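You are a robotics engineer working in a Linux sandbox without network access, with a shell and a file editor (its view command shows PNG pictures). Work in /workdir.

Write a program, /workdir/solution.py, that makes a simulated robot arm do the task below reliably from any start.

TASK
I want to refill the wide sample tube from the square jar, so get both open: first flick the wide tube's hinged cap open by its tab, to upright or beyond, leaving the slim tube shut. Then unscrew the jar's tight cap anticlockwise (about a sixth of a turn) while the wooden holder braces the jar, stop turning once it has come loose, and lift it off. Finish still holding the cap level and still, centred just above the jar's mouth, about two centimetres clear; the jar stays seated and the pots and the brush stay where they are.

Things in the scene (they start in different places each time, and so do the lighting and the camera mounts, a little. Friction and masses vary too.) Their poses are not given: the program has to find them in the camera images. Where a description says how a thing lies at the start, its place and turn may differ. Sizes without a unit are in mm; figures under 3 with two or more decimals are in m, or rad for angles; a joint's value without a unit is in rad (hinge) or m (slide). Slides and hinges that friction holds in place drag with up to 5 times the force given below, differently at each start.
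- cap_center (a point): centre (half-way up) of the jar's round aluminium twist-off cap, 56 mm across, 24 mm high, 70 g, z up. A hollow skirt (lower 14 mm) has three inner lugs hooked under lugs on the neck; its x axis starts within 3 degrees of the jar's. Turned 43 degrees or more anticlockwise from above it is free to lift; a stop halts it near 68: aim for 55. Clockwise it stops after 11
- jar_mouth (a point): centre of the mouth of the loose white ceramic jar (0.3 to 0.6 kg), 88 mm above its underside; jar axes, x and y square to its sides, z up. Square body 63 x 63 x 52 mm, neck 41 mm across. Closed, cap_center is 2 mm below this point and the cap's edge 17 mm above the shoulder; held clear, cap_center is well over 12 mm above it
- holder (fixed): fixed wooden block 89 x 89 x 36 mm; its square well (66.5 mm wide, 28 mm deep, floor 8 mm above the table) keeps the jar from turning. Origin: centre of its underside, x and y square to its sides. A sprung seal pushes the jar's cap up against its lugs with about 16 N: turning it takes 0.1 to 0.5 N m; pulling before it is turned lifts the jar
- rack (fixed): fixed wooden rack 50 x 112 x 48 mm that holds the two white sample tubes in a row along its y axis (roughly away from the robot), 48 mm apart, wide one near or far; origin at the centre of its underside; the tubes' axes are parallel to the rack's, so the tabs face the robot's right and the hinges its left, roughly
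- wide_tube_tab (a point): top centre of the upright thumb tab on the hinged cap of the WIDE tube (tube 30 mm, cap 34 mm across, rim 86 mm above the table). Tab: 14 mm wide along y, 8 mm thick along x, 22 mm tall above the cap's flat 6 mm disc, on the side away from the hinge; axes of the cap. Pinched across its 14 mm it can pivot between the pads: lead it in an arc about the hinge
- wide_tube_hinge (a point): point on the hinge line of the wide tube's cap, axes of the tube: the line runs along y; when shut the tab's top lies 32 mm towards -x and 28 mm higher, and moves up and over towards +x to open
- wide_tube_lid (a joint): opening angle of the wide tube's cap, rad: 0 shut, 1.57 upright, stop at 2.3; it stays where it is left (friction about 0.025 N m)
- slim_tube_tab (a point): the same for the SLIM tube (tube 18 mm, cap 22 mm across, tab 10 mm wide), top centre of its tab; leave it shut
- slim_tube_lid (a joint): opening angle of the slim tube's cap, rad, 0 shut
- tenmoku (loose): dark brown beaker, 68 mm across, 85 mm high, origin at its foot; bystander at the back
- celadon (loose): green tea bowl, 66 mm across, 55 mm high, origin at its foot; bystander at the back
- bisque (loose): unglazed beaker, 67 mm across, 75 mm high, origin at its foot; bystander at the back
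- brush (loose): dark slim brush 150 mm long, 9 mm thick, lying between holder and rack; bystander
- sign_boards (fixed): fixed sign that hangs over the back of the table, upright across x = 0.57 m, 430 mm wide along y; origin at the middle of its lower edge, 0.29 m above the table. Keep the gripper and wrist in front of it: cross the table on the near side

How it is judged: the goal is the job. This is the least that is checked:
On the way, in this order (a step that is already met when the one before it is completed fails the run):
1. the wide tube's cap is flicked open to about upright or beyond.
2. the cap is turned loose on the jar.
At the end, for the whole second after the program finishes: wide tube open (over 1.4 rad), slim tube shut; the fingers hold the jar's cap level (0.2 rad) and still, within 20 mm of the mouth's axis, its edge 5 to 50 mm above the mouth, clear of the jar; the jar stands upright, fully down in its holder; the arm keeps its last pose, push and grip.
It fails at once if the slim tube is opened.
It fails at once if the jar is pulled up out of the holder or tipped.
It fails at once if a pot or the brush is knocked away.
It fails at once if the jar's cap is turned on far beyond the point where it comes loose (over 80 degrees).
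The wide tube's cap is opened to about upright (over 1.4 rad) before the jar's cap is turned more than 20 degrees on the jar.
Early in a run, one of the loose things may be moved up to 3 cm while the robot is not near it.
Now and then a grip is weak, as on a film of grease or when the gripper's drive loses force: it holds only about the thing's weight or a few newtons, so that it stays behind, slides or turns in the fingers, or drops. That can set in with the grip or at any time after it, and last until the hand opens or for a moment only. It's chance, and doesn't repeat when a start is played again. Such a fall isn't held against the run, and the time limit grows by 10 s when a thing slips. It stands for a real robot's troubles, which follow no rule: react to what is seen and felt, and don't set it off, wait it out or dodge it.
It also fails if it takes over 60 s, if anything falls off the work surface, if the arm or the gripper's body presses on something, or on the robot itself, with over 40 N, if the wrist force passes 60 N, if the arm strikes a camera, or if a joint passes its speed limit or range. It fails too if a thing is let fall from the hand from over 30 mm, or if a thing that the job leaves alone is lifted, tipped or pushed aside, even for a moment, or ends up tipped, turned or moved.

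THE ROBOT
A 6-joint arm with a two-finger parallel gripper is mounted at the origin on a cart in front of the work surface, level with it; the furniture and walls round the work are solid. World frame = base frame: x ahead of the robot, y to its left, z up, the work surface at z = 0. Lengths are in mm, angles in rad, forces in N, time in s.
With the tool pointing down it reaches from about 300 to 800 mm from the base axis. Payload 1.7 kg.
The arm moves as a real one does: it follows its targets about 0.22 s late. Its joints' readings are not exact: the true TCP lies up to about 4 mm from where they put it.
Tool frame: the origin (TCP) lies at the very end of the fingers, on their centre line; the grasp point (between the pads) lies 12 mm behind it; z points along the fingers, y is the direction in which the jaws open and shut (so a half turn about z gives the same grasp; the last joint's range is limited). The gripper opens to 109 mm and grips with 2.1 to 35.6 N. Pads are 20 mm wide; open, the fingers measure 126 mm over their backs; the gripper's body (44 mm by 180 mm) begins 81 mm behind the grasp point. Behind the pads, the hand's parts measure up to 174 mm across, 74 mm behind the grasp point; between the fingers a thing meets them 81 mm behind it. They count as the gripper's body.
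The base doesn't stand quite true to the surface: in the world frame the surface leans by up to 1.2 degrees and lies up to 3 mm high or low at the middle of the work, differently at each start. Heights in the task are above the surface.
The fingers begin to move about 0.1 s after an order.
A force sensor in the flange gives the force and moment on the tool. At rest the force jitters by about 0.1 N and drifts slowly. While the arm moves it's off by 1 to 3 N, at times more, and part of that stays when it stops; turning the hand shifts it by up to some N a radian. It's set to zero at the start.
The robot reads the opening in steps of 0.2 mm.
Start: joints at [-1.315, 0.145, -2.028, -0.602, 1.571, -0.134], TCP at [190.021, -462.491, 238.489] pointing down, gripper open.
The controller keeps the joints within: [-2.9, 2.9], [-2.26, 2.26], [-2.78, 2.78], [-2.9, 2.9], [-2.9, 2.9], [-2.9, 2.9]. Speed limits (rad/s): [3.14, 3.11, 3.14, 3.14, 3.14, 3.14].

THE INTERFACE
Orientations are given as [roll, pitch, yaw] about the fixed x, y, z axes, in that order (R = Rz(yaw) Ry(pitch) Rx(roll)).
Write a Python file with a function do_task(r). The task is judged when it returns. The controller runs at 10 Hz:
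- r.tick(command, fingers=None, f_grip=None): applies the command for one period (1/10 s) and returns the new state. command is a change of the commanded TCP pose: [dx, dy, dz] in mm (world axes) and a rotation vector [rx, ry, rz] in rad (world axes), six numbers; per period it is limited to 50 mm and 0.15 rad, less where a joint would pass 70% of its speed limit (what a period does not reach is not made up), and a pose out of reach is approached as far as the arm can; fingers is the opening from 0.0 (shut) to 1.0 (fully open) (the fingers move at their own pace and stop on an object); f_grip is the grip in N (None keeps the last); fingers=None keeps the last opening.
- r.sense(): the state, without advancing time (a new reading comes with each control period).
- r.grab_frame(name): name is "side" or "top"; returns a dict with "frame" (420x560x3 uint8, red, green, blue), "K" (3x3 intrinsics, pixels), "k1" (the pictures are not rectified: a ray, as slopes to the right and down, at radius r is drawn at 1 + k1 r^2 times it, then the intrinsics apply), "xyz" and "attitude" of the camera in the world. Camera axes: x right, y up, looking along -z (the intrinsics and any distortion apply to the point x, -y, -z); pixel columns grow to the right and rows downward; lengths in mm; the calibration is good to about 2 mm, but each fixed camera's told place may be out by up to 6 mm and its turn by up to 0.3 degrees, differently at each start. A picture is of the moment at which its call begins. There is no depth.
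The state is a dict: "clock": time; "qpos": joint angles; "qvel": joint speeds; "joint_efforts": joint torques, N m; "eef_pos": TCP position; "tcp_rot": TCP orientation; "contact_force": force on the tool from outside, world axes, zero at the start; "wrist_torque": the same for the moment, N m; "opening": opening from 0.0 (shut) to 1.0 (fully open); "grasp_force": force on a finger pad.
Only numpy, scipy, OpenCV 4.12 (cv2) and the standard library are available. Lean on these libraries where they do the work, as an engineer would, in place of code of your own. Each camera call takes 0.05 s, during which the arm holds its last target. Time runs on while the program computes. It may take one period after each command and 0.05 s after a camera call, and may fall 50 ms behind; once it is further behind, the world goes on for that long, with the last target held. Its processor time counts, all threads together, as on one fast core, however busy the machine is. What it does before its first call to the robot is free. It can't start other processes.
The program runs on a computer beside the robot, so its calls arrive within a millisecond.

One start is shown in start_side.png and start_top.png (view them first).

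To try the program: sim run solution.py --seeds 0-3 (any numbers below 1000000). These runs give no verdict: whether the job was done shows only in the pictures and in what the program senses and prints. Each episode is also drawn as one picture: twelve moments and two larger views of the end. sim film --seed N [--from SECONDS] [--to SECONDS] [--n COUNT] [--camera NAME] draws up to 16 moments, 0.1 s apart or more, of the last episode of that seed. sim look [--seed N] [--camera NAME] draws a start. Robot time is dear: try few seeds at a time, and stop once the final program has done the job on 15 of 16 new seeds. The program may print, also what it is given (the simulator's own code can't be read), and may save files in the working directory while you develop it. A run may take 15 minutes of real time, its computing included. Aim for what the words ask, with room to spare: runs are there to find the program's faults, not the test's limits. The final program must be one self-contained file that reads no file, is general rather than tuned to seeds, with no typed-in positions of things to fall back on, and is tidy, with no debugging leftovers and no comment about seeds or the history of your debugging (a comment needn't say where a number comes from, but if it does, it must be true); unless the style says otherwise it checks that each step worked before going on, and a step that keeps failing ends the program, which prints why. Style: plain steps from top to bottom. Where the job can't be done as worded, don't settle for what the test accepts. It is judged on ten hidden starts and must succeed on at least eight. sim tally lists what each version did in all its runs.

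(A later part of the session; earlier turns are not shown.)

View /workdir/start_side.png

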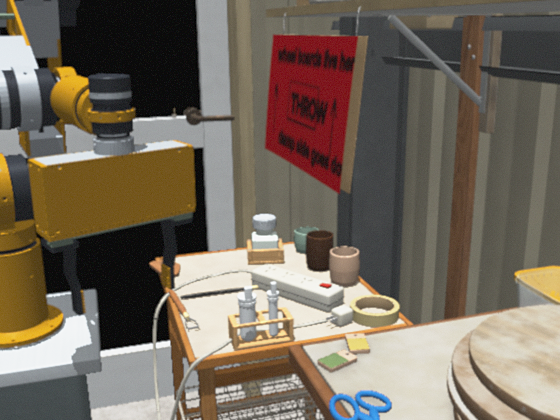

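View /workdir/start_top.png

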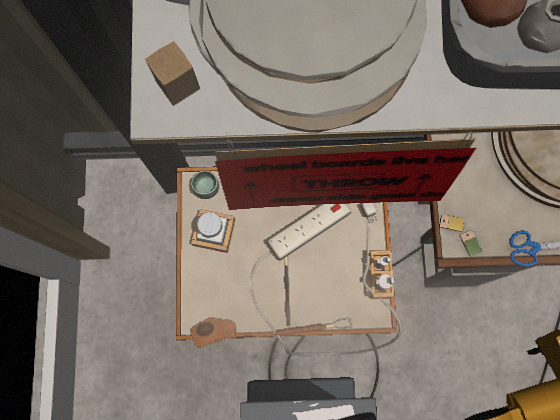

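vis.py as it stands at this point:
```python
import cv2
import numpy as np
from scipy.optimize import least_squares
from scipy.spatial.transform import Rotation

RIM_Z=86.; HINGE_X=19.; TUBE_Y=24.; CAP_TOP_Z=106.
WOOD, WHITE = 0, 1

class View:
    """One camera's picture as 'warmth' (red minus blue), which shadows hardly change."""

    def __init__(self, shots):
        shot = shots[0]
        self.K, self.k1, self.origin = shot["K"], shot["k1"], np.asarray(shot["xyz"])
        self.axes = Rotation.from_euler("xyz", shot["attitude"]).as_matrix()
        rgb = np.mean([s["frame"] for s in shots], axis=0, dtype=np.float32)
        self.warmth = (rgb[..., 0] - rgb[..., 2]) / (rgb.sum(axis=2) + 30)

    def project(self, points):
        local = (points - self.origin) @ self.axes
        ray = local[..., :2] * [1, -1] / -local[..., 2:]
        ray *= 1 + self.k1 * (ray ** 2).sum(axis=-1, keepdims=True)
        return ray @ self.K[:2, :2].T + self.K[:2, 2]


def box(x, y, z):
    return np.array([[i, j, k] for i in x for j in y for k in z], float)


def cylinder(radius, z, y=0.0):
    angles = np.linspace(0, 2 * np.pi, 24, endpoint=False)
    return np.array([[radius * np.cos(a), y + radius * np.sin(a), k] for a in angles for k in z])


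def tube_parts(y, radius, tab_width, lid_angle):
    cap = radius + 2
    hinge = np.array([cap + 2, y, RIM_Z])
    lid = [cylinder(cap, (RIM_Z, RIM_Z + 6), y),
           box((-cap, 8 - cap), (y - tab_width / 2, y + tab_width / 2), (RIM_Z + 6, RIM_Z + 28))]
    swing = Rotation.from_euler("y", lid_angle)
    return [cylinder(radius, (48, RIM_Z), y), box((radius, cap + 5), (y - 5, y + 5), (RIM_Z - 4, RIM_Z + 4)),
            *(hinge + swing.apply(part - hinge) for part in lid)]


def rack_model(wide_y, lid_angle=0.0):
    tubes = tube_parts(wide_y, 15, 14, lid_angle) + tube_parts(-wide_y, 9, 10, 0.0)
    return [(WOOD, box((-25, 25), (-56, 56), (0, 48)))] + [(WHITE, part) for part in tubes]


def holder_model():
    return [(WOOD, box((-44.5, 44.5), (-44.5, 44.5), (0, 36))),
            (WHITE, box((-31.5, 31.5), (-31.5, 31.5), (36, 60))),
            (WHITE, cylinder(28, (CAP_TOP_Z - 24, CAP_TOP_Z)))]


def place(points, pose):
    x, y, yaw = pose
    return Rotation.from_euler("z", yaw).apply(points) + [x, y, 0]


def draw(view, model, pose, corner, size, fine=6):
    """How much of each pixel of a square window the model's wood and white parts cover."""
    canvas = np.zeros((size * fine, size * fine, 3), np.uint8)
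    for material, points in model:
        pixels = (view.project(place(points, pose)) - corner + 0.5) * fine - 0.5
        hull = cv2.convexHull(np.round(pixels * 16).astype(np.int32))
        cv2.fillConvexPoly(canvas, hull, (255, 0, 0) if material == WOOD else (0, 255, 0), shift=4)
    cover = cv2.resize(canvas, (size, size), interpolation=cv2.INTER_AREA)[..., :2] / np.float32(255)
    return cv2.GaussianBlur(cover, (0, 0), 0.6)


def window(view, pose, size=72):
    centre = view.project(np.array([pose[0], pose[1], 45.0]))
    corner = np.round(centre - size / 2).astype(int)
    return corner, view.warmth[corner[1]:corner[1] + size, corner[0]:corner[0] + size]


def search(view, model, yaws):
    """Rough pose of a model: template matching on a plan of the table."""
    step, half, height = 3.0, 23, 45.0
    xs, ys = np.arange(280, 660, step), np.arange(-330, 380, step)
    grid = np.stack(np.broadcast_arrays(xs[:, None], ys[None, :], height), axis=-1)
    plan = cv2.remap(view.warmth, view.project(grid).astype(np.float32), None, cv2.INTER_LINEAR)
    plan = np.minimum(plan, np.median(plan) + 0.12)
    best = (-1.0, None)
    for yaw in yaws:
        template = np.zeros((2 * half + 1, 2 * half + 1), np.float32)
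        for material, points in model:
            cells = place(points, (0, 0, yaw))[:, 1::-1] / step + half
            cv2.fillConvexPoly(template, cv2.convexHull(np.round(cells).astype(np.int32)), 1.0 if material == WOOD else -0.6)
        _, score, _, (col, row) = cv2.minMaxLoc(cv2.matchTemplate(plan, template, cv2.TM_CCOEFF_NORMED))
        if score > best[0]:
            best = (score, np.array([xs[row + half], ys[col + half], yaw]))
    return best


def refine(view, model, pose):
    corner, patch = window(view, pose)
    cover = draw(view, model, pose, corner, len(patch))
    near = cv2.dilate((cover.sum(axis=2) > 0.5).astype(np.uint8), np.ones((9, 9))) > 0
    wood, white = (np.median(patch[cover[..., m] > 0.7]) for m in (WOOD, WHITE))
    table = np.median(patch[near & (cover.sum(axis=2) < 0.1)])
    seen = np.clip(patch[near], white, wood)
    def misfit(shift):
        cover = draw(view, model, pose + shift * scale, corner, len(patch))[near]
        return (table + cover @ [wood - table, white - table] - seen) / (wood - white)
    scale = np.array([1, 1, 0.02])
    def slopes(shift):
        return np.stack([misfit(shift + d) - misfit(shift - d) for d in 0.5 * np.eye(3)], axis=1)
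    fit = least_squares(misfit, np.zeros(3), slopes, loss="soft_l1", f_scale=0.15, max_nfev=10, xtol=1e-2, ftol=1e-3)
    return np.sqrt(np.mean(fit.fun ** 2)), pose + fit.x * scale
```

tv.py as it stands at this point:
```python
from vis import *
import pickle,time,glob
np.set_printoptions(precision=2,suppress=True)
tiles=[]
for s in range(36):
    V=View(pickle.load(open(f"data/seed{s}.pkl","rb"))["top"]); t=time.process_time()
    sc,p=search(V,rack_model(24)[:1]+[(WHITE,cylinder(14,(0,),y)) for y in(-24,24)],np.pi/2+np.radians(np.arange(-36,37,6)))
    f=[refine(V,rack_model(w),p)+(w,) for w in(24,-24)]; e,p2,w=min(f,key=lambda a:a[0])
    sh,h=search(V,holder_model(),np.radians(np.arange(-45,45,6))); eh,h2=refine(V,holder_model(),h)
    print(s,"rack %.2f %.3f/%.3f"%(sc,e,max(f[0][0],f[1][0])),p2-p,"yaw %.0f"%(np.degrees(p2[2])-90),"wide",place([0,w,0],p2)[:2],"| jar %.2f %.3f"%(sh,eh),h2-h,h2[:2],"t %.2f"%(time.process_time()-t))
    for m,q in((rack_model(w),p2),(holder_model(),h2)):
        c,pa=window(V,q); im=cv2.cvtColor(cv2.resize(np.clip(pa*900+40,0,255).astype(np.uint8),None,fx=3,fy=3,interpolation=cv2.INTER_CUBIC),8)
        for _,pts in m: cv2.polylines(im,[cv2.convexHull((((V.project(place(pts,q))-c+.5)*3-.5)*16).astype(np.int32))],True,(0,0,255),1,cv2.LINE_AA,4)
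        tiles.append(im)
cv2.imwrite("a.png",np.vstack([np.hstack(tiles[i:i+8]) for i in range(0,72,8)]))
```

```bash
cd /workdir; python3 - <<'E'
s=open("vis.py").read()
a=s.index("    best = (-1.0, None)"); b=s.index("def refine")
s=s[:a]+'''    scores = []
    for yaw in yaws:
        template = np.zeros((2 * half + 1, 2 * half + 1), np.float32)
        for material, points in model:
            cells = np.round(place(points, (0, 0, yaw))[:, 1::-1] / step + half).astype(np.int32)
            cv2.fillConvexPoly(template, cv2.convexHull(cells), 1.0 if material == WOOD else -0.6)
        scores.append(cv2.matchTemplate(plan, template, cv2.TM_CCOEFF_NORMED))
    score, turn = np.max(scores, axis=0), np.argmax(scores, axis=0)
    peaks = np.argwhere(score == cv2.dilate(score, np.ones((9, 9))))
    peaks = sorted(peaks, key=lambda p: -score[tuple(p)])[:4]
    return [np.array([xs[i + half], ys[j + half], yaws[turn[i, j]]]) for i, j in peaks]


'''+s[b:]
s=s.replace("(48, RIM_Z)","(25, RIM_Z)").replace("/ (wood - white)","/ max(wood - white, 0.05)")
s=s.replace("    seen = np.clip(patch[near], white, wood)\n","    if wood - white < 0.05:\n        return np.inf, pose\n    seen = np.clip(patch[near], white, wood)\n")
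s+='''

def find(view, models, yaws):
    fits = [(*refine(view, model, pose), name) for name, model in models.items() for pose in search(view, model, yaws)]
    fits.sort(key=lambda fit: fit[0])
    return fits
'''
open("vis.py","w").write(s)
E
cat > tv.py <<'E'
from vis import *
import pickle,time,glob
np.set_printoptions(precision=2,suppress=True)
for s in range(36):
    V=View(pickle.load(open(f"data/seed{s}.pkl","rb"))["top"]); t=time.process_time()
    f=find(V,{w:rack_model(w) for w in(24,-24)},np.radians(np.arange(36,145,6)))
    h=find(V,{0:holder_model()},np.radians(np.arange(-45,45,6)))
    print(s,np.array([a[0] for a in f[:4]]),f[0][1:],np.array([a[0] for a in h]),h[0][1],"t %.2f"%(time.process_time()-t))
E
python3 tv.py
cat vis.py > t2.py; cat >> t2.py <<'E'
import pickle
np.set_printoptions(precision=2,suppress=True,linewidth=200)
class Arm:
    def __init__(s,r):
        s.r=r; s.s=r.sense(); s.p=s.s["eef_pos"].copy(); s.R=Rotation.from_euler("xyz",s.s["tcp_rot"]); s.v=False
    def step(s,p=None,R=None,gap=None,grip=None):
        p=s.p if p is None else np.array(p,float); R=s.R if R is None else R
        s.s=s.r.tick(np.r_[p-s.p,(R*s.R.inv()).as_rotvec()],None if gap is None else gap/109,grip); s.p,s.R=p,R
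        t=s.s
        if s.v: print("%.1f"%t["clock"],s.p,t["eef_pos"],"%.1f"%np.degrees(t["tcp_rot"][2]),t["contact_force"],np.round(t["wrist_torque"],3).tolist(),"%.1f %.1f"%(t["opening"]*109,t["grasp_force"]))
    def wait(s,n,**k):
        for _ in range(n): s.step(**k)
    def move(s,p,R=None,n=10,w=4,**k):
        p0,R0=s.p,s.R; rv=((R0 if R is None else R)*R0.inv()).as_rotvec()
        for u in (1-np.cos(np.linspace(0,np.pi,n+1)[1:]))/2: s.step(p0+u*(p-p0),Rotation.from_rotvec(u*rv)*R0,**k)
        s.wait(w)
    def touch(s,d,v,dist):
        f0=s.s["contact_force"]
        for _ in range(int(dist/v)):
            s.step(s.p+d*v)
            if (f0-s.s["contact_force"])@d>3: break
        c=s.s["eef_pos"].copy(); s.step(c-d*3); s.wait(4); return c
down=lambda yaw: Rotation.from_euler("xyz",[np.pi,0,yaw])
def do_task(r):
    V=View([r.grab_frame("top") for _ in range(3)])
    _,rack,w=find(V,{w:rack_model(w) for w in(24,-24)},np.radians(np.arange(36,145,6)))[0]
    _,jar,_=find(V,{0:holder_model()},np.radians(np.arange(-45,45,6)))[0]
    a=Arm(r); Z=np.array([0,0,1.]); X=place([1,0,0],(0,0,rack[2])); Y=np.cross(Z,X)
    tab=place([-13,w,114],rack); print(tab,jar)
    a.move(np.array([390,-100,190]),down(rack[2]-np.pi/2),18,0,gap=0)
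    a.move(tab+Z*12,n=14); a.v=True
    print("z"); c=a.touch(-Z,.6,25); tab[2]=c[2]
    a.v=False; a.move(tab+Z*4+Y*np.sign(w)*30,n=6,w=1); a.move(tab-Z*12+Y*np.sign(w)*30,n=4);a.v=True
    print("y"); c=a.touch(-Y*np.sign(w),1.0,28); e=(c-tab)@Y-17*np.sign(w); tab+=e*Y; print("ey",e)
    a.v=False; a.move(a.p+Z*18,n=4,w=1); a.move(tab+Z*6-X*14,n=7,w=1,gap=70); a.move(tab-Z*12-X*14,n=4); a.v=True
    print("x"); a.wait(9,gap=0,grip=4); e=(a.s["eef_pos"]-tab)@X+a.s["opening"]*109/2-4; tab+=e*X; print("ex",e)
    a.v=False; a.wait(3,gap=70); a.move(a.p+Z*18,n=4,w=1);
    H=tab+32*X-28*Z
    def tip(th,v):
        q=Rotation.from_euler("y",th).apply([-36,0,v if th<np.pi/2 else v-17.5])
        return H+X*(q[0]+(-8.75 if th<np.pi/2 else 8.75))+Z*q[2]
    a.move(tip(0,34)-4*X,n=7,w=3,gap=0,grip=20); a.move(tip(0,12)-4*X,n=5,w=2); a.move(tip(0,12),n=3,w=0); a.v=True; print("arc")
    for th in np.radians(np.arange(0,111,3.)): a.step(tip(th,12+16*th/(np.pi/2)))
    a.wait(4); a.v=False; a.move(a.p+Z*35,n=5,w=0)
    off=tab-place([-13,w,114],rack); print("off",off)
    C=np.array([jar[0]+off[0],jar[1]+off[1],85+off[2]/2])
    a.move(np.array([400,(C[1]+tab[1])/2,160]),down(0),n=9,w=0,gap=90); a.move(C+Z*50,n=9)
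    pickle.dump({n:[r.grab_frame(n) for _ in range(3)] for n in("top","side")},open("data/open0.pkl","wb"))
    a.move(C,n=7)
    for yaw in (20,-58):
        a.move(C,down(np.radians(yaw)),n=12,w=5,gap=76); a.v=True; print("probe",yaw)
        f0=[]
        for _ in range(3): a.step(); f0.append(a.s["contact_force"])
        f0=np.mean(f0,0); J=a.R.apply([0,1,0])
        for g in np.arange(75,50,-1.):
            a.step(gap=g,grip=3); f=(a.s["contact_force"]-f0)@J
            if abs(f)>1 or a.s["grasp_force"]>.5: break
        e=np.sign(f)*(a.s["opening"]*109-56)/2; print("e",e,f); C=C+e*J
        a.wait(3,gap=76); a.v=False
    a.move(C,n=4); a.v=True; print("grip"); a.wait(5,gap=50,grip=5); a.wait(5,gap=0,grip=35)
    print("twist")
    for y in np.arange(-58,.1,2): a.step(R=down(np.radians(y)))
    a.wait(6); print("lift")
    for _ in range(12): a.step(a.p+Z*.7)
    a.move(C+Z*34,n=10,w=6)
    pickle.dump({n:[r.grab_frame(n) for _ in range(3)] for n in("top","side")},open("data/end0.pkl","wb"))
E
sim run t2.py --seeds 0
```

```text
0 [0.09 0.25 0.32 0.39] (array([486.12, -79.33,   1.52]), 24) [0.13  inf  inf  inf] [425.89 160.31  -0.43] t 0.14
1 [0.1  0.3  0.33 0.44] (array([487.95, 161.48,   1.6 ]), -24) [0.15 0.27  inf  inf] [ 437.08 -139.24   -0.2 ] t 0.18
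2 [0.09 0.32 0.32 0.43] (array([ 486.54, -110.27,    1.57]), -24) [0.13 0.28  inf  inf] [436.74 241.85  -0.01] t 0.19
3 [0.11 0.26 0.32  inf] (array([514.08, 206.69,   1.82]), 24) [0.14  inf  inf  inf] [ 464.7  -100.87    0.32] t 0.12
4 [0.12 0.32 0.44 0.45] (array([ 483.99, -127.85,    1.35]), -24) [0.13  inf  inf  inf] [527.23 198.59  -0.51] t 0.13
5 [0.14 0.28 0.33  inf] (array([541.85, 166.81,   1.59]), 24) [0.13 0.37  inf  inf] [440.67 -96.    -0.36] t 0.15
6 [0.08 0.31 0.39 0.48] (array([447.61, -62.75,   1.8 ]), -24) [0.13 0.32  inf  inf] [500.82 221.02   0.39] t 0.18
7 [0.11 0.29 0.31 0.38] (array([476.45, 161.24,   1.3 ]), 24) [0.14  inf  inf  inf] [419.45 -74.29  -0.24] t 0.18
8 [0.12 0.29 0.31 0.37] (array([ 438.28, -101.72,    1.14]), 24) [0.14 0.36  inf  inf] [435.88 163.24   0.07] t 0.18
9 [0.11 0.31 0.33 0.45] (array([499.96, 204.6 ,   1.65]), -24) [0.13 0.35  inf  inf] [ 465.43 -105.92    0.45] t 0.17
10 [0.13 0.26 0.31 0.41] (array([ 438.57, -134.49,    1.65]), -24) [0.13 0.29  inf  inf] [461.65 161.06  -0.01] t 0.24
11 [0.1  0.31 0.41 0.43] (array([455.23, -84.13,   1.2 ]), -24) [0.14 0.29  inf  inf] [446.3  195.57  -0.08] t 0.21
12 [0.11 0.29 0.32  inf] (array([501.03, 242.63,   1.54]), 24) [0.14 0.43  inf  inf] [ 471.46 -129.09   -0.4 ] t 0.12
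13 [0.08 0.31 0.32 0.38] (array([447.78, 183.05,   1.66]), 24) [0.12  inf  inf  inf] [460.78 -48.85  -0.59] t 0.19
14 [0.1  0.29 0.32  inf] (array([501.92, 205.2 ,   2.13]), 24) [0.14  inf  inf  inf] [ 493.46 -125.26    0.29] t 0.13
15 [0.16 0.32 0.43 0.46] (array([ 468.07, -158.27,    1.7 ]), -24) [0.14  inf  inf  inf] [447.74 183.67  -0.03] t 0.17
16 [0.1  0.31 0.36  inf] (array([478.94, 156.65,   1.94]), 24) [0.13  inf  inf  inf] [ 409.31 -101.84   -0.33] t 0.12
17 [0.1  0.24 0.31 0.36] (array([453.94, -83.16,   1.33]), 24) [0.14 0.33  inf  inf] [417.31 162.28   0.03] t 0.19
18 [0.11 0.31 0.46 0.47] (array([503.05, 231.71,   1.7 ]), -24) [0.13  inf  inf  inf] [ 427.69 -108.22   -0.6 ] t 0.19
19 [0.16 0.33 0.35 0.45] (array([525.59, 284.3 ,   1.57]), -24) [0.13  inf  inf  inf] [453.87 -72.85  -0.44] t 0.17
20 [0.09 0.26 0.31 0.37] (array([449.07, 200.44,   1.97]), 24) [0.13 0.28  inf  inf] [ 431.47 -106.03    0.23] t 0.16
21 [0.11 0.25 0.31 0.44] (array([508.69, -83.55,   1.1 ]), 24) [0.12  inf  inf  inf] [481.47 224.94  -0.59] t 0.14
22 [0.12 0.25 0.31 0.4 ] (array([465.62, 154.11,   1.39]), -24) [0.14 0.37  inf  inf] [ 414.71 -107.19   -0.01] t 0.18
23 [0.12 0.32 0.36 0.44] (array([ 463.04, -160.73,    1.37]), -24) [0.13  inf  inf  inf] [446.63 222.85  -0.49] t 0.25
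24 [0.13 0.31 0.37 0.42] (array([520.57, 210.38,   1.19]), 24) [0.14 0.43  inf  inf] [ 391.07 -139.61    0.06] t 0.18
25 [0.13 0.3  0.38  inf] (array([ 439.07, -139.86,    1.71]), 24) [0.13  inf  inf  inf] [486.24 207.46  -0.27] t 0.13
26 [0.15 0.32 0.43  inf] (array([ 456.04, -134.21,    1.29]), -24) [0.14  inf  inf  inf] [442.29 157.56   0.52] t 0.11
27 [0.1  0.29 0.31 0.37] (array([464.18, 161.93,   1.47]), 24) [0.14 0.19  inf  inf] [ 444.85 -143.03   -0.22] t 0.18
28 [0.1  0.29 0.33 0.37] (array([466.28, -89.2 ,   2.21]), 24) [0.14  inf  inf  inf] [496.19 229.84  -0.58] t 0.18
29 [0.13 0.31 0.37 0.43] (array([ 443.  , -143.92,    1.25]), -24) [0.14 0.53  inf  inf] [446.79 203.66   0.17] t 0.18
30 [0.11 0.32 0.37  inf] (array([ 486.02, -108.94,    1.22]), 24) [0.15  inf  inf  inf] [469.33 198.03  -0.03] t 0.15
31 [0.12 0.32 0.38 0.44] (array([511.14, 219.88,   1.83]), -24) [0.14  inf  inf  inf] [ 444.9  -102.53    0.33] t 0.17
32 [0.11 0.31 0.34  inf] (array([461.28, 196.63,   2.02]), 24) [0.15 0.27  inf  inf] [455.6  -49.75   0.07] t 0.16
33 [0.11 0.3  0.32 0.38] (array([474.95, 150.5 ,   1.84]), 24) [0.15  inf  inf  inf] [ 471.6  -132.94   -0.17] t 0.15
34 [0.21 0.37 0.57  inf] (array([ 416.7 , -174.3 ,    1.63]), 24) [0.13  inf  inf  inf] [449.92 204.36  -0.07] t 0.15
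35 [0.1  0.24 0.28 0.3 ] (array([436.63, 241.67,   1.85]), 24) [0.15 0.52  inf  inf] [ 479.23 -139.14    0.64] t 0.22
seed 0: ran (41.08 s, 0.12 s of it while the program computed)
  peaks (forces smoothed over 0.04 s; joint_speed as a share of its limit): {'wrist_N': 16.56, 'joint_speed': 0.47}
  printed:
    [461.45 -91.04 114.  ] [425.88 160.46  -0.43]
    z
    4.0 [461.45 -91.04 125.4 ] [461.57 -91.58 127.2 ] -3.0 [-6.66 -2.42 -0.22] [-0.074, 0.24, 0.055] 0.5 0.0
    4.1 [461.45 -91.04 124.8 ] [461.67 -91.58 126.96] -3.0 [-6.89 -1.88 -0.08] [-0.071, 0.241, 0.059] 0.5 0.0
    4.2 [461.45 -91.04 124.2 ] [461.85 -91.62 126.54] -3.0 [-6.65 -1.78 -0.09] [-0.063, 0.225, 0.052] 0.5 0.0
    4.3 [461.45 -91.04 123.6 ] [462.04 -91.68 126.06] -3.0 [-5.98 -2.03 -0.01] [-0.072, 0.209, 0.048] 0.5 0.0
    4.4 [461.45 -91.04 123.  ] [462.29 -91.76 125.63] -3.0 [-6.56 -2.1  -0.62] [-0.083, 0.234, 0.059] 0.5 0.0
    4.5 [461.45 -91.04 122.4 ] [462.55 -91.84 125.21] -3.0 [-6.27 -1.79 -0.56] [-0.07, 0.219, 0.052] 0.5 0.0
    4.6 [461.45 -91.04 121.8 ] [462.82 -91.95 124.8 ] -3.0 [-6.49 -2.16 -0.33] [-0.078, 0.226, 0.052] 0.5 0.0
    4.7 [461.45 -91.04 121.2 ] [463.09 -92.04 124.4 ] -3.0 [-6.91 -1.95 -0.39] [-0.071, 0.236, 0.057] 0.5 0.0
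    4.8 [461.45 -91.04 120.6 ] [462.67 -91.88 123.5 ] -3.0 [-6.64 -2.75 -0.1 ] [-0.07, 0.217, 0.058] 0.5 0.0
    4.9 [461.45 -91.04 120.  ] [462.13 -91.7  122.48] -3.0 [-6.47 -2.46 -0.37] [-0.084, 0.228, 0.057] 0.5 0.0
    5.0 [461.45 -91.04 119.4 ] [461.9  -91.6  121.72] -3.0 [-6.62 -2.26 -0.84] [-0.076, 0.23, 0.051] 0.5 0.0
    5.1 [461.45 -91.04 118.8 ] [461.79 -91.58 121.04] -3.0 [-6.15 -2.67 -0.12] [-0.077, 0.218, 0.039] 0.5 0.0
    5.2 [461.45 -91.04 118.2 ] [461.69 -91.55 120.38] -3.0 [-6.96 -2.82  0.3 ] [-0.088, 0.23, 0.049] 0.5 0.0
    5.3 [461.45 -91.04 117.6 ] [461.64 -91.54 119.74] -3.0 [-6.6  -2.7   0.28] [-0.088, 0.233, 0.05] 0.5 0.0
    5.4 [461.45 -91.04 117.  ] [461.61 -91.5  119.1 ] -3.0 [-6.39 -1.78  0.19] [-0.063, 0.221, 0.056] 0.5 0.0
    5.5 [461.45 -91.04 116.4 ] [461.6  -91.51 118.52] -3.0 [-6.37 -2.35  0.23] [-0.074, 0.213, 0.049] 0.5 0.0
    5.6 [461.45 -91.04 115.8 ] [461.58 -91.49 117.89] -3.0 [-6.07 -2.24 -0.3 ] [-0.069, 0.211, 0.048] 0.5 0.0
    5.7 [461.45 -91.04 115.2 ] [461.58 -91.52 117.3 ] -3.0 [-5.84 -2.4   0.2 ] [-0.082, 0.209, 0.039] 0.5 0.0
    5.8 [461.45 -91.04 114.6 ] [461.56 -91.5  116.68] -3.0 [-6.14 -2.27  0.35] [-0.075, 0.22, 0.045] 0.5 0.0
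    5.9 [461.45 -91.04 114.  ] [461.57 -91.48 116.08] -3.0 [-5.86 -2.16  0.06] [-0.07, 0.202, 0.045] 0.5 0.0
    6.0 [461.45 -91.04 113.4 ] [461.57 -91.5  115.48] -3.0 [-5.98 -2.35  0.36] [-0.079, 0.204, 0.041] 0.5 0.0
    6.1 [461.45 -91.04 112.8 ] [461.57 -91.51 114.88] -3.0 [-6.16 -1.73 -0.09] [-0.059, 0.216, 0.05] 0.5 0.0
    6.2 [461.45 -91.04 112.2 ] [461.74 -91.57 114.52] -3.0 [-8.95 -0.98  4.58] [0.068, 0.813, 0.036] 0.5 2.3
    6.3 [461.74 -91.57 117.52] [461.88 -91.66 114.37] -3.0 [-11.23  -1.17   8.21] [0.061, 1.314, 0.021] 0.5 4.4
    6.4 [461.74 -91.57 117.52] [461.85 -91.65 114.41] -3.0 [-10.57  -1.2    5.14] [0.04, 1.234, 0.023] 0.5 3.0
    6.5 [461.74 -91.57 117.52] [461.13 -91.34 114.61] -3.0 [-5.8  -1.78  0.9 ] [-0.107, 0.126, 0.034] 0.5 0.2
    6.6 [461.74 -91.57 117.52] [460.11 -90.99 115.04] -3.0 [-6.32 -2.07 -0.36] [-0.063, 0.215, 0.045] 0.5 0.0
    6.7 [461.74 -91.57 117.52] [460.5  -91.13 116.27] -3.0 [-6.4  -1.53 -0.1 ] [-0.063, 0.222, 0.05] 0.5 0.0
    y
    8.3 [432.49 -89.5  102.52] [431.79 -89.99 103.8 ] -3.0 [-5.96 -1.92  0.3 ] [-0.072, 0.215, 0.045] 0.5 0.0
    8.4 [433.49 -89.55 102.52] [431.66 -89.95 103.45] -3.0 [-6.23 -2.44  0.  ] [-0.068, 0.214, 0.051] 0.5 0.0
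    8.5 [434.49 -89.61 102.52] [431.44 -89.86 102.87] -3.0 [-6.08 -2.37  0.57] [-0.069, 0.21, 0.035] 0.5 0.0
    8.6 [435.49 -89.66 102.52] [431.93 -90.05 102.68] -3.0 [-6.42 -2.3  -0.34] [-0.063, 0.232, 0.056] 0.5 0.0
    8.7 [436.49 -89.71 102.52] [434.13 -90.87 103.6 ] -3.0 [-6.42 -2.38 -0.49] [-0.08, 0.212, 0.054] 0.5 0.0
    8.8 [437.49 -89.77 102.52] [435.54 -91.38 103.86] -3.1 [-5.52 -2.04 -0.6 ] [-0.067, 0.218, 0.046] 0.5 0.0
    8.9 [438.49 -89.82 102.52] [436.41 -91.31 103.62] -3.1 [-6.61 -1.96 -0.77] [-0.065, 0.23, 0.052] 0.5 0.0
    9.0 [439.48 -89.87 102.52] [437.46 -90.93 103.52] -3.1 [-6.6  -3.19 -0.  ] [-0.09, 0.223, 0.044] 0.5 0.0
    9.1 [440.48 -89.93 102.52] [438.5  -90.66 103.46] -3.1 [-7.18 -2.97 -0.19] [-0.097, 0.258, 0.057] 0.5 0.0
    9.2 [441.48 -89.98 102.52] [439.54 -90.51 103.43] -3.0 [-6.76 -2.19  0.15] [-0.07, 0.225, 0.062] 0.5 0.0
    9.3 [442.48 -90.03 102.52] [440.53 -90.47 103.4 ] -3.0 [-6.83 -1.94  0.8 ] [-0.061, 0.237, 0.049] 0.5 0.0
    9.4 [443.48 -90.09 102.52] [441.51 -90.47 103.37] -3.0 [-6.05 -1.87 -0.18] [-0.065, 0.211, 0.057] 0.5 0.0
    9.5 [444.48 -90.14 102.52] [442.51 -90.52 103.38] -3.0 [-6.21 -2.55 -0.46] [-0.091, 0.222, 0.055] 0.5 0.0
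    9.6 [445.48 -90.19 102.52] [443.17 -90.57 103.22] -3.1 [-14.01  -2.4    5.77] [-0.112, 1.613, 0.017] 0.5 3.7
    9.7 [440.18 -90.41 103.22] [443.41 -90.67 103.06] -3.1 [-19.59  -3.14  10.75] [-0.138, 2.615, -0.002] 0.5 6.3
    9.8 [440.18 -90.41 103.22] [443.4  -90.66 103.06] -3.1 [-19.44  -3.06  10.9 ] [-0.151, 2.597, 0.008] 0.5 6.2
    9.9 [440.18 -90.41 103.22] [442.97 -90.43 102.75] -3.1 [-10.7   -3.89   3.54] [-0.381, 0.969, 0.008] 0.5 2.0
    10.0 [440.18 -90.41 103.22] [442.1 -90.  102.2] -3.1 [-6.95 -3.    0.32] [-0.11, 0.221, 0.057] 0.5 0.0
    10.1 [440.18 -90.41 103.22] [440.84 -89.54 102.09] -3.0 [-6.54 -1.81 -0.12] [-0.064, 0.217, 0.058] 0.5 0.0
    ey 1.278242523813372
    x
    12.3 [ 459.43 -104.95  102.52] [ 459.8  -105.5   103.82] -3.0 [-6.28 -2.29 -0.34] [-0.073, 0.217, 0.049] 70.0 0.0
    12.4 [ 459.43 -104.95  102.52] [ 459.71 -105.46  103.66] -3.0 [-6.47 -1.79 -0.13] [-0.061, 0.221, 0.05] 60.3 0.0
    12.5 [ 459.43 -104.95  102.52] [ 459.66 -105.42  103.54] -3.0 [-6.4  -1.92  0.3 ] [-0.067, 0.224, 0.05] 45.2 0.0
    12.6 [ 459.43 -104.95  102.52] [ 459.73 -104.58  103.33] -3.0 [-7.5   7.75  2.29] [1.651, 0.445, 0.105] 30.9 4.0
    12.7 [ 459.43 -104.95  102.52] [ 459.68 -104.32  103.27] -3.0 [-5.69  6.09  3.78] [1.588, 0.152, 0.089] 30.3 4.0
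    12.8 [ 459.43 -104.95  102.52] [ 459.7  -104.32  103.29] -3.0 [-5.81  6.05  3.77] [1.57, 0.142, 0.084] 30.3 4.0
    12.9 [ 459.43 -104.95  102.52] [ 459.69 -104.34  103.28] -3.0 [-5.68  6.32  3.89] [1.565, 0.145, 0.089] 30.3 4.0
    13.0 [ 459.43 -104.95  102.52] [ 459.69 -104.31  103.27] -3.0 [-5.54  6.2   3.71] [1.571, 0.15, 0.072] 30.3 4.0
    13.1 [ 459.43 -104.95  102.52] [ 459.68 -104.32  103.27] -3.0 [-5.4   6.03  3.48] [1.561, 0.14, 0.081] 30.3 4.0
    ex -2.1844926539102794
    arc
    16.0 [ 459.38 -105.89   98.52] [ 459.15 -109.47   99.67] -3.2 [-6.04 -1.19 -0.17] [-0.054, 0.201, 0.045] 0.5 0.0
    16.1 [ 459.42 -105.18  100.92] [ 459.25 -108.13   99.54] -3.1 [-6.04 -2.11  0.11] [-0.066, 0.204, 0.041] 0.5 0.0
    16.2 [ 459.47 -104.33  103.27] [ 459.48 -107.05   99.52] -3.1 [-6.23 -2.32 -0.26] [-0.076, 0.208, 0.048] 0.5 0.0
    16.3 [ 459.52 -103.32  105.58] [ 459.52 -106.01  100.32] -3.1 [-6.02 -2.4  -0.1 ] [-0.085, 0.213, 0.051] 0.5 0.0
    16.4 [ 459.58 -102.17  107.83] [ 458.9  -104.95  102.39] -3.1 [-5.32 -5.35 -2.07] [-0.622, -0.076, 0.057] 0.5 1.2
    16.5 [ 459.65 -100.87  110.  ] [ 458.5  -103.75  105.  ] -3.1 [-3.62 -4.51 -2.01] [-0.635, -0.166, 0.026] 0.5 1.3
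    16.6 [459.73 -99.44 112.1 ] [ 458.37 -102.43  107.44] -3.1 [-5.22 -4.83 -2.12] [-0.595, 0.031, 0.045] 0.5 1.1
    16.7 [459.81 -97.87 114.11] [ 458.51 -101.08  109.68] -3.0 [-6.84 -4.45 -1.87] [-0.557, 0.3, 0.06] 0.5 1.0
    16.8 [459.9  -96.17 116.02] [458.89 -99.74 111.98] -3.0 [-6.88 -4.71 -2.15] [-0.568, 0.362, 0.053] 0.5 1.0
    16.9 [460.   -94.35 117.83] [459.38 -98.3  114.32] -3.0 [-6.23 -4.94 -1.14] [-0.562, 0.336, 0.055] 0.5 0.9
    17.0 [460.1  -92.42 119.53] [459.75 -96.73 116.46] -3.0 [-7.25 -5.09 -1.59] [-0.56, 0.336, 0.061] 0.5 0.9
    17.1 [460.21 -90.37 121.11] [460.01 -94.95 118.41] -3.0 [-6.32 -4.01 -0.53] [-0.521, 0.283, 0.054] 0.5 0.9
    17.2 [460.32 -88.22 122.56] [460.19 -93.05 120.17] -3.0 [-6.79 -4.62 -1.35] [-0.545, 0.298, 0.057] 0.5 0.9
    17.3 [460.44 -85.98 123.89] [460.37 -91.04 121.82] -3.0 [-5.86 -5.2  -1.35] [-0.569, 0.249, 0.051] 0.5 0.9
    17.4 [460.57 -83.65 125.07] [460.51 -88.9  123.29] -3.0 [-6.34 -5.51 -1.31] [-0.572, 0.25, 0.049] 0.5 0.9
    17.5 [460.69 -81.23 126.11] [460.63 -86.67 124.61] -3.0 [-6.7  -5.2  -1.58] [-0.596, 0.263, 0.061] 0.5 0.8
    17.6 [460.83 -78.75 127.01] [460.75 -84.35 125.81] -3.0 [-6.88 -4.7  -1.82] [-0.568, 0.249, 0.05] 0.5 0.8
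    17.7 [460.96 -76.21 127.75] [460.88 -81.95 126.87] -3.0 [-6.96 -4.74 -0.98] [-0.554, 0.25, 0.055] 0.5 0.8
    17.8 [461.1  -73.62 128.34] [461.04 -79.47 127.78] -3.0 [-6.69 -4.04 -0.58] [-0.523, 0.27, 0.06] 0.5 0.8
    17.9 [461.24 -70.98 128.76] [461.23 -76.97 128.57] -3.0 [-6.54 -4.44 -1.09] [-0.537, 0.299, 0.058] 0.5 0.8
    18.0 [461.38 -68.31 129.03] [461.5  -74.43 129.25] -3.0 [-7.03 -4.78  0.66] [-0.534, 0.317, 0.051] 0.5 0.8
    18.1 [461.52 -65.62 129.13] [461.87 -71.82 129.85] -3.0 [-6.53 -3.9   0.33] [-0.485, 0.337, 0.052] 0.5 0.8
    18.2 [461.67 -62.91 129.06] [462.29 -69.2  130.32] -3.0 [-6.64 -4.55 -0.69] [-0.504, 0.346, 0.052] 0.5 0.8
    18.3 [461.81 -60.2  128.82] [462.75 -66.6  130.67] -3.0 [-6.71 -4.81 -0.02] [-0.495, 0.348, 0.053] 0.5 0.8
    18.4 [461.96 -57.49 128.42] [463.16 -63.96 130.78] -3.0 [-6.99 -4.43  1.07] [-0.485, 0.335, 0.06] 0.5 0.8
    18.5 [462.1  -54.81 127.85] [463.14 -61.19 130.51] -3.0 [-4.51 -4.4   0.96] [-0.47, -0.008, 0.023] 0.5 0.8
    18.6 [462.24 -52.15 127.11] [462.76 -58.22 129.97] -3.0 [-4.15 -4.29  2.21] [-0.435, -0.191, 0.028] 0.5 1.1
    18.7 [462.38 -49.52 126.2 ] [462.31 -55.37 129.46] -3.0 [-5.27 -3.88  0.71] [-0.439, 0.088, 0.047] 0.5 0.8
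    18.8 [462.52 -46.95 125.13] [462.3  -52.7  129.31] -3.0 [-6.31 -4.    0.62] [-0.421, 0.256, 0.047] 0.5 0.7
    18.9 [462.65 -44.43 123.9 ] [462.57 -50.09 128.37] -3.0 [-6.7  -4.06  1.95] [-0.313, 0.369, 0.047] 0.5 1.2
    19.0 [462.78 -41.98 122.52] [462.83 -47.39 126.9 ] -3.0 [-9.27 -2.37  4.84] [0.079, 0.717, 0.073] 0.5 2.7
    19.1 [462.91 -39.58 121.89] [462.94 -44.73 125.37] -3.0 [-8.41 -2.07  5.08] [0.187, 0.668, 0.067] 0.5 2.7
    19.2 [463.03 -37.22 121.11] [462.87 -42.38 123.96] -3.0 [-6.8  -2.95  1.2 ] [-0.346, 0.216, 0.049] 0.5 0.7
    19.3 [463.16 -34.9  120.18] [463.   -40.2  122.91] -3.0 [-6.7  -4.11  1.77] [-0.446, 0.3, 0.045] 0.5 1.0
    19.4 [463.28 -32.65 119.1 ] [463.14 -37.89 122.04] -3.1 [-7.53 -4.54  0.74] [-0.464, 0.347, 0.049] 0.5 0.9
    19.5 [463.39 -30.46 117.88] [463.3  -35.54 121.09] -3.1 [-6.58 -3.86  1.92] [-0.401, 0.29, 0.038] 0.5 0.9
    19.6 [463.51 -28.34 116.52] [463.49 -33.26 120.05] -3.0 [-5.5  -3.38  2.53] [-0.366, 0.227, 0.033] 0.5 0.9
    19.7 [463.51 -28.34 116.52] [463.6  -31.06 118.84] -3.0 [-6.71 -3.55  2.32] [-0.349, 0.237, 0.055] 0.5 0.9
    19.8 [463.51 -28.34 116.52] [463.63 -29.66 117.88] -3.0 [-6.05 -3.71  2.27] [-0.352, 0.152, 0.044] 0.5 0.8
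    19.9 [463.51 -28.34 116.52] [463.64 -29.08 117.55] -3.0 [-6.5  -3.87  1.95] [-0.357, 0.182, 0.049] 0.5 0.8
    20.0 [463.51 -28.34 116.52] [463.65 -28.94 117.48] -3.0 [-6.19 -3.78  2.22] [-0.317, 0.2, 0.044] 0.5 0.9
    off [-1.39 -2.11  0.52]
    probe 20
    25.9 [424.49 158.35  85.26] [424.6  157.89  86.15] 20.0 [-7.16 -4.03  1.25] [-0.135, 0.236, 0.068] 75.9 0.0
    26.0 [424.49 158.35  85.26] [424.59 157.95  86.15] 20.0 [-7.26 -4.37  1.11] [-0.139, 0.243, 0.057] 75.9 0.0
    26.1 [424.49 158.35  85.26] [424.59 157.96  86.15] 20.0 [-6.72 -4.4   0.91] [-0.134, 0.241, 0.073] 75.9 0.0
    26.2 [424.49 158.35  85.26] [424.58 158.02  86.15] 20.0 [-6.99 -4.17  0.79] [-0.121, 0.239, 0.065] 75.9 0.0
    26.3 [424.49 158.35  85.26] [424.59 158.03  86.16] 20.0 [-7.21 -4.64  0.95] [-0.142, 0.246, 0.066] 75.1 0.0
    26.4 [424.49 158.35  85.26] [424.54 158.04  86.12] 20.0 [-6.81 -4.27  1.01] [-0.136, 0.249, 0.081] 74.2 0.0
    26.5 [424.49 158.35  85.26] [424.58 158.03  86.15] 20.0 [-7.23 -4.58  0.92] [-0.142, 0.24, 0.077] 73.2 0.0
    26.6 [424.49 158.35  85.26] [424.57 158.03  86.15] 20.0 [-6.92 -4.44  0.92] [-0.145, 0.25, 0.078] 72.1 0.0
    26.7 [424.49 158.35  85.26] [424.59 158.04  86.17] 20.0 [-6.98 -4.45  0.88] [-0.146, 0.247, 0.066] 71.1 0.0
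    26.8 [424.49 158.35  85.26] [424.57 158.03  86.15] 20.0 [-7.1  -4.25  0.76] [-0.139, 0.239, 0.072] 70.2 0.0
    26.9 [424.49 158.35  85.26] [424.51 158.02  85.99] 20.0 [-7.3  -4.71  0.78] [-0.164, 0.249, 0.068] 69.2 0.0
    27.0 [424.49 158.35  85.26] [424.43 158.    85.81] 20.0 [-7.44 -4.39  0.48] [-0.139, 0.246, 0.066] 68.1 0.0
    27.1 [424.49 158.35  85.26] [424.43 157.99  85.8 ] 20.0 [-7.44 -4.41  0.41] [-0.149, 0.246, 0.077] 67.1 0.0
    27.2 [424.49 158.35  85.26] [424.43 157.99  85.8 ] 20.0 [-7.14 -4.39  0.48] [-0.141, 0.248, 0.06] 66.2 0.0
    27.3 [424.49 158.35  85.26] [424.44 158.    85.82] 20.0 [-7.09 -4.4   0.63] [-0.136, 0.245, 0.072] 65.2 0.0
    27.4 [424.49 158.35  85.26] [424.44 158.01  85.82] 20.0 [-7.28 -4.38  0.53] [-0.15, 0.239, 0.071] 64.1 0.0
    27.5 [424.49 158.35  85.26] [424.43 158.    85.81] 20.0 [-7.42 -4.17  0.42] [-0.148, 0.24, 0.079] 63.1 0.0
    27.6 [424.49 158.35  85.26] [424.44 158.    85.81] 20.0 [-7.12 -4.3   0.45] [-0.143, 0.248, 0.064] 62.1 0.0
    27.7 [424.49 158.35  85.26] [424.44 158.    85.81] 20.0 [-7.17 -4.2   0.41] [-0.142, 0.253, 0.075] 61.2 0.0
    27.8 [424.49 158.35  85.26] [424.45 158.    85.84] 20.0 [-7.27 -4.46  0.31] [-0.15, 0.236, 0.061] 60.2 0.0
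    27.9 [424.49 158.35  85.26] [424.44 158.01  85.81] 20.0 [-7.22 -4.42  0.52] [-0.153, 0.242, 0.061] 59.1 0.0
    28.0 [424.49 158.35  85.26] [424.42 158.    85.8 ] 20.0 [-7.57 -4.21  0.24] [-0.138, 0.243, 0.072] 58.1 0.0
    28.1 [424.49 158.35  85.26] [424.46 158.01  85.83] 20.0 [-7.23 -4.42  0.91] [-0.144, 0.249, 0.076] 57.2 0.0
    28.2 [424.49 158.35  85.26] [424.4  158.11  85.8 ] 20.0 [-7.63 -3.94  0.69] [-0.054, 0.326, 0.089] 56.5 3.0
    e -0.2560305203162372 -0.5095871075527254
    28.3 [424.49 158.35  85.26] [424.4  158.12  85.81] 20.0 [-7.53 -3.82  0.49] [-0.05, 0.32, 0.083] 56.5 3.0
    28.4 [424.49 158.35  85.26] [424.42 158.1   85.82] 20.0 [-6.78 -4.26  0.76] [-0.134, 0.242, 0.065] 66.2 0.0
    28.5 [424.49 158.35  85.26] [424.41 158.11  85.82] 20.0 [-7.1  -4.37  0.84] [-0.134, 0.239, 0.069] 74.7 0.0
    probe -58
    30.3 [424.4  158.59  85.26] [424.52 157.66  85.83] -53.4 [-1.32  0.49  0.66] [0.019, 0.05, 0.015] 75.9 0.0
    30.4 [424.4  158.59  85.26] [424.21 157.58  85.54] -53.4 [-0.83  0.76 -0.33] [0.018, 0.033, 0.003] 75.9 0.0
    30.5 [424.4  158.59  85.26] [424.03 157.51  85.36] -53.4 [-1.03  0.39 -0.25] [0.019, 0.024, 0.005] 75.9 0.0
    30.6 [424.4  158.59  85.26] [423.85 157.66  85.26] -53.4 [-1.17 -0.09 -0.07] [0.008, 0.037, 0.003] 75.9 0.0
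    30.7 [424.4  158.59  85.26] [423.7  157.84  85.18] -53.4 [-1.2   0.35  0.18] [0.014, 0.044, 0.006] 75.1 0.0
    30.8 [424.4  158.59  85.26] [423.64 157.92  85.15] -53.4 [-1.06  0.67  0.3 ] [0.025, 0.037, 0.01] 74.2 0.0
    30.9 [424.4  158.59  85.26] [423.65 157.96  85.16] -53.4 [-1.39  0.24  0.61] [0.018, 0.054, 0.008] 73.2 0.0
    31.0 [424.4  158.59  85.26] [424.07 158.07  85.4 ] -53.4 [-2.08 -0.02  0.36] [0.01, 0.063, 0.007] 72.1 0.0
    e 8.056775142489428 1.1668222585939743
    31.1 [424.4  158.59  85.26] [424.18 158.09  85.46] -53.4 [-1.87 -0.02  0.13] [0.012, 0.062, 0.001] 71.1 0.0
    31.2 [424.4  158.59  85.26] [424.39 158.04  85.84] -53.4 [-1.21  0.55  0.09] [0.018, 0.043, 0.01] 75.2 0.0
    31.3 [424.4  158.59  85.26] [424.5  158.06  86.05] -53.4 [-1.01  0.33 -0.55] [0.008, 0.045, 0.01] 75.9 0.0
    grip
    32.2 [417.57 154.32  85.26] [417.7  153.96  86.03] -53.4 [-1.37  0.49  0.03] [0.009, 0.039, 0.017] 75.9 0.0
    32.3 [417.57 154.32  85.26] [417.9  154.05  86.24] -53.4 [ 1.89  2.02 -1.69] [0.551, -0.768, 0.024] 66.2 2.9
    32.4 [417.57 154.32  85.26] [419.69 154.72  88.22] -53.4 [6.28 6.27 4.26] [1.201, -1.68, 0.023] 57.0 5.1
    32.5 [417.57 154.32  85.26] [419.69 154.71  88.35] -53.4 [5.85 5.8  2.33] [1.078, -1.514, 0.026] 57.0 5.1
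    32.6 [417.57 154.32  85.26] [419.51 154.61  88.17] -53.4 [ 2.15  3.28 -0.39] [0.629, -0.822, 0.016] 57.0 4.9
    32.7 [417.57 154.32  85.26] [419.55 154.64  88.21] -53.4 [2.25 2.87 0.08] [0.583, -0.759, 0.015] 57.0 4.9
    32.8 [417.57 154.32  85.26] [419.55 154.64  88.22] -53.4 [2.21 2.99 0.5 ] [0.591, -0.756, 0.016] 57.0 4.9
    32.9 [417.57 154.32  85.26] [419.54 154.62  88.19] -53.4 [2.22 2.89 0.25] [0.584, -0.754, 0.012] 57.0 4.9
    33.0 [417.57 154.32  85.26] [419.56 154.62  88.22] -53.4 [2.06 3.08 0.4 ] [0.587, -0.746, 0.014] 57.0 4.9
    33.1 [417.57 154.32  85.26] [419.54 154.61  88.2 ] -53.4 [2.44 2.98 0.39] [0.591, -0.767, 0.012] 57.0 4.9
    twist
    33.2 [417.57 154.32  85.26] [419.55 154.62  88.2 ] -53.4 [2.25 2.99 0.23] [0.595, -0.774, 0.006] 57.0 4.9
    33.3 [417.57 154.32  85.26] [419.54 154.62  88.2 ] -53.3 [3.01 3.18 0.19] [0.576, -0.79, 0.006] 57.0 4.9
    33.4 [417.57 154.32  85.26] [419.53 154.62  88.19] -52.5 [2.46 3.82 0.67] [0.594, -0.755, 0.013] 57.0 4.9
    33.5 [417.57 154.32  85.26] [419.53 154.55  88.17] -51.1 [2.18 4.17 0.23] [0.689, -0.824, 0.031] 57.0 4.9
    33.6 [417.57 154.32  85.26] [419.37 154.56  88.03] -49.4 [ 2.64  4.01 -0.49] [0.74, -0.863, 0.029] 57.0 4.9
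    33.7 [417.57 154.32  85.26] [419.32 154.54  87.99] -47.5 [2.22 3.84 0.2 ] [0.714, -0.766, 0.031] 56.9 4.9
    33.8 [417.57 154.32  85.26] [419.31 154.54  87.97] -45.5 [1.48 3.62 0.23] [0.702, -0.686, 0.026] 56.9 4.9
    33.9 [417.57 154.32  85.26] [419.29 154.55  87.97] -43.5 [1.01 2.97 0.73] [0.701, -0.65, 0.006] 56.9 4.9
    34.0 [417.57 154.32  85.26] [419.29 154.54  87.95] -41.6 [ 0.27  3.02 -0.66] [0.714, -0.584, -0.006] 56.9 4.9
    34.1 [417.57 154.32  85.26] [419.1  154.54  87.88] -39.6 [0.31 4.86 0.41] [0.885, -0.669, 0.009] 57.0 4.9
    34.2 [417.57 154.32  85.26] [419.03 154.51  87.82] -37.6 [0.11 4.1  0.39] [0.872, -0.62, 0.003] 57.0 4.9
    34.3 [417.57 154.32  85.26] [418.94 154.5   87.77] -35.6 [0.13 4.23 0.3 ] [0.874, -0.569, 0.004] 57.2 4.9
    34.4 [417.57 154.32  85.26] [418.87 154.47  87.73] -33.6 [-0.19  3.45  0.  ] [0.801, -0.499, 0.009] 57.2 4.9
    34.5 [417.57 154.32  85.26] [418.7  154.42  87.62] -31.6 [-1.38  4.02  0.11] [0.826, -0.424, 0.025] 57.2 4.9
    34.6 [417.57 154.32  85.26] [418.61 154.43  87.58] -29.6 [-1.53  3.25 -0.16] [0.799, -0.378, 0.032] 57.2 4.9
    34.7 [417.57 154.32  85.26] [418.52 154.41  87.52] -27.6 [-2.42  4.17  0.67] [0.824, -0.319, 0.043] 57.2 4.9
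    34.8 [417.57 154.32  85.26] [418.44 154.39  87.47] -25.5 [-1.99  3.38 -0.21] [0.757, -0.271, 0.027] 57.2 4.9
    34.9 [417.57 154.32  85.26] [418.35 154.38  87.42] -23.5 [-2.7   4.   -0.35] [0.734, -0.221, 0.046] 57.0 4.9
    35.0 [417.57 154.32  85.26] [418.3  154.35  87.4 ] -21.5 [-3.23  2.84 -0.59] [0.73, -0.185, 0.029] 57.0 4.9
    35.1 [417.57 154.32  85.26] [418.22 154.32  87.34] -19.6 [-3.01  2.28 -0.73] [0.707, -0.147, 0.016] 57.0 4.9
    35.2 [417.57 154.32  85.26] [418.27 154.18  87.34] -17.6 [-3.96  2.52 -0.46] [0.79, -0.124, 0.023] 57.2 4.9
    35.3 [417.57 154.32  85.26] [418.26 154.15  87.33] -15.6 [-4.71  2.37 -0.47] [0.769, -0.085, 0.029] 57.2 4.9
    35.4 [417.57 154.32  85.26] [418.27 154.14  87.33] -13.6 [-3.81  2.21 -0.8 ] [0.73, -0.061, 0.025] 57.2 4.9
    35.5 [417.57 154.32  85.26] [418.29 154.11  87.34] -11.6 [-5.32  1.87 -0.63] [0.684, -0.011, 0.024] 57.4 4.9
    35.6 [417.57 154.32  85.26] [418.29 154.08  87.33] -9.6 [-4.96  1.34 -0.35] [0.651, 0.05, 0.043] 57.2 4.9
    35.7 [417.57 154.32  85.26] [418.29 154.07  87.32] -7.6 [-4.64  1.65 -0.5 ] [0.688, 0.052, 0.046] 57.2 4.9
    35.8 [417.57 154.32  85.26] [418.27 154.06  87.31] -5.6 [-5.12  1.56 -0.55] [0.687, 0.1, 0.06] 57.2 4.9
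    35.9 [417.57 154.32  85.26] [418.05 154.02  87.19] -3.6 [-5.98  1.34 -0.45] [0.705, 0.121, 0.071] 57.0 4.9
    36.0 [417.57 154.32  85.26] [417.9 154.   87.1] -1.6 [-5.33  1.31  0.15] [0.736, 0.131, 0.06] 57.0 4.9
    36.1 [417.57 154.32  85.26] [417.86 154.02  87.09] 0.4 [-5.67  1.79 -0.23] [0.764, 0.155, 0.057] 56.9 4.9
    36.2 [417.57 154.32  85.26] [417.84 154.01  87.06] 2.4 [-5.61  1.56  0.16] [0.784, 0.174, 0.037] 56.9 4.9
    36.3 [417.57 154.32  85.26] [417.84 154.    87.06] 3.6 [-6.24  1.97 -0.63] [0.778, 0.223, 0.04] 56.9 4.9
    36.4 [417.57 154.32  85.26] [417.82 154.04  87.07] 4.2 [-6.98  1.44  0.11] [0.835, 0.264, 0.051] 56.9 4.9
    36.5 [417.57 154.32  85.26] [417.72 154.02  86.97] 4.5 [-6.21  2.05  0.11] [0.857, 0.219, 0.054] 56.9 4.9
    36.6 [417.57 154.32  85.26] [417.52 154.01  86.79] 4.6 [-6.78  2.01 -0.02] [0.837, 0.246, 0.045] 56.9 4.9
    36.7 [417.57 154.32  85.26] [417.47 154.    86.75] 4.6 [-6.65  1.95  0.2 ] [0.851, 0.243, 0.05] 56.9 4.9
    lift
    36.8 [417.57 154.32  85.96] [417.37 153.87  86.43] 4.6 [-7.02  2.5   0.19] [0.94, 0.268, 0.07] 56.9 4.9
    36.9 [417.57 154.32  86.66] [417.05 153.73  86.04] 4.6 [-6.56  2.37  0.27] [0.985, 0.235, 0.059] 56.9 4.9
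    37.0 [417.57 154.32  87.36] [416.56 153.61  85.59] 4.6 [-6.41  2.73  0.52] [0.971, 0.23, 0.056] 56.9 4.9
    37.1 [417.57 154.32  88.06] [415.94 153.48  85.02] 4.6 [-6.42  2.24  0.18] [0.961, 0.238, 0.057] 56.9 4.9
    37.2 [417.57 154.32  88.76] [415.35 153.33  84.66] 4.6 [-6.05  1.65  0.22] [0.895, 0.191, 0.053] 56.9 4.9
    37.3 [417.57 154.32  89.46] [415.14 153.25  85.38] 4.6 [-6.66  0.46 -0.4 ] [0.726, 0.273, 0.051] 56.9 4.9
    37.4 [417.57 154.32  90.16] [415.41 153.29  87.  ] 4.6 [-6.04  0.65 -0.55] [0.727, 0.269, 0.052] 57.0 4.9
    37.5 [417.57 154.32  90.86] [416.47 153.52  88.97] 4.6 [-6.47  1.09 -0.47] [0.776, 0.273, 0.058] 56.9 4.9
    37.6 [417.57 154.32  91.56] [417.11 153.63  90.34] 4.6 [-7.    0.8  -0.75] [0.727, 0.3, 0.066] 56.7 4.9
    37.7 [417.57 154.32  92.26] [417.32 153.69  91.29] 4.6 [-7.44  0.34 -0.41] [0.677, 0.315, 0.072] 56.5 4.9
    37.8 [417.57 154.32  92.96] [417.47 153.72  92.13] 4.6 [-7.38  0.3  -0.23] [0.655, 0.302, 0.063] 56.5 4.9
    37.9 [417.57 154.32  93.66] [417.58 153.71  92.91] 4.6 [-7.04  0.59 -0.48] [0.641, 0.294, 0.062] 56.5 4.9
    38.0 [417.57 154.32  94.28] [417.64 153.72  93.66] 4.6 [-6.8   0.67 -1.1 ] [0.629, 0.28, 0.056] 56.5 4.9
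    38.1 [417.57 154.32  96.1 ] [417.68 153.71  94.38] 4.6 [-7.39  1.12 -0.88] [0.618, 0.288, 0.062] 56.3 4.9
    38.2 [417.57 154.32  98.93] [417.58 153.71  95.32] 4.6 [-6.62 -0.3  -0.77] [0.567, 0.257, 0.061] 56.3 4.9
    38.3 [417.57 154.32 102.5 ] [417.53 153.69  97.1 ] 4.6 [-5.82  0.68 -1.58] [0.562, 0.23, 0.042] 56.3 4.9
    38.4 [417.57 154.32 106.46] [417.58 153.68  99.88] 4.6 [-6.6  -0.61 -0.71] [0.488, 0.245, 0.061] 56.0 4.9
    38.5 [417.57 154.32 110.41] [417.69 153.68 103.38] 4.6 [-6.55 -0.11 -1.13] [0.402, 0.262, 0.065] 55.8 4.9
    38.6 [417.57 154.32 113.98] [417.78 153.7  107.23] 4.6 [-6.76 -0.61 -0.73] [0.352, 0.26, 0.064] 55.5 4.9
    38.7 [417.57 154.32 116.81] [418.77 154.2  111.97] 4.6 [-8.01  4.41  7.8 ] [1.124, 0.452, 0.059] 34.1 8.5
    38.8 [417.57 154.32 118.63] [418.43 154.68 115.17] 4.6 [-7.04  6.34  0.5 ] [1.825, 0.36, 0.083] 30.9 4.9
    38.9 [417.57 154.32 119.26] [418.84 154.92 118.32] 4.6 [-5.41 -2.81  3.69] [-0.071, 0.03, 0.06] 14.0 0.8
    39.0 [417.57 154.32 119.26] [417.99 153.26 119.12] 4.6 [-6.52 -1.82 -0.7 ] [-0.068, 0.234, 0.058] 1.7 0.0
    39.1 [417.57 154.32 119.26] [417.5  153.17 119.44] 4.6 [-6.78 -1.72 -0.34] [-0.056, 0.245, 0.06] 0.5 0.0
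    39.2 [417.57 154.32 119.26] [417.65 153.35 119.72] 4.6 [-6.81 -1.57 -0.35] [-0.053, 0.22, 0.074] 0.5 0.0
    39.3 [417.57 154.32 119.26] [417.7  153.47 119.82] 4.6 [-6.82 -2.03 -0.46] [-0.085, 0.229, 0.05] 0.5 0.0
    39.4 [417.57 154.32 119.26] [417.64 153.54 119.84] 4.6 [-6.92 -1.67 -0.18] [-0.067, 0.243, 0.058] 0.5 0.0
    39.5 [417.57 154.32 119.26] [417.68 153.61 119.95] 4.6 [-6.79 -1.88 -0.21] [-0.079, 0.23, 0.056] 0.5 0.0
seed 0 drawn, picture: /workdir/pics/film_40_0.png
1 run
```

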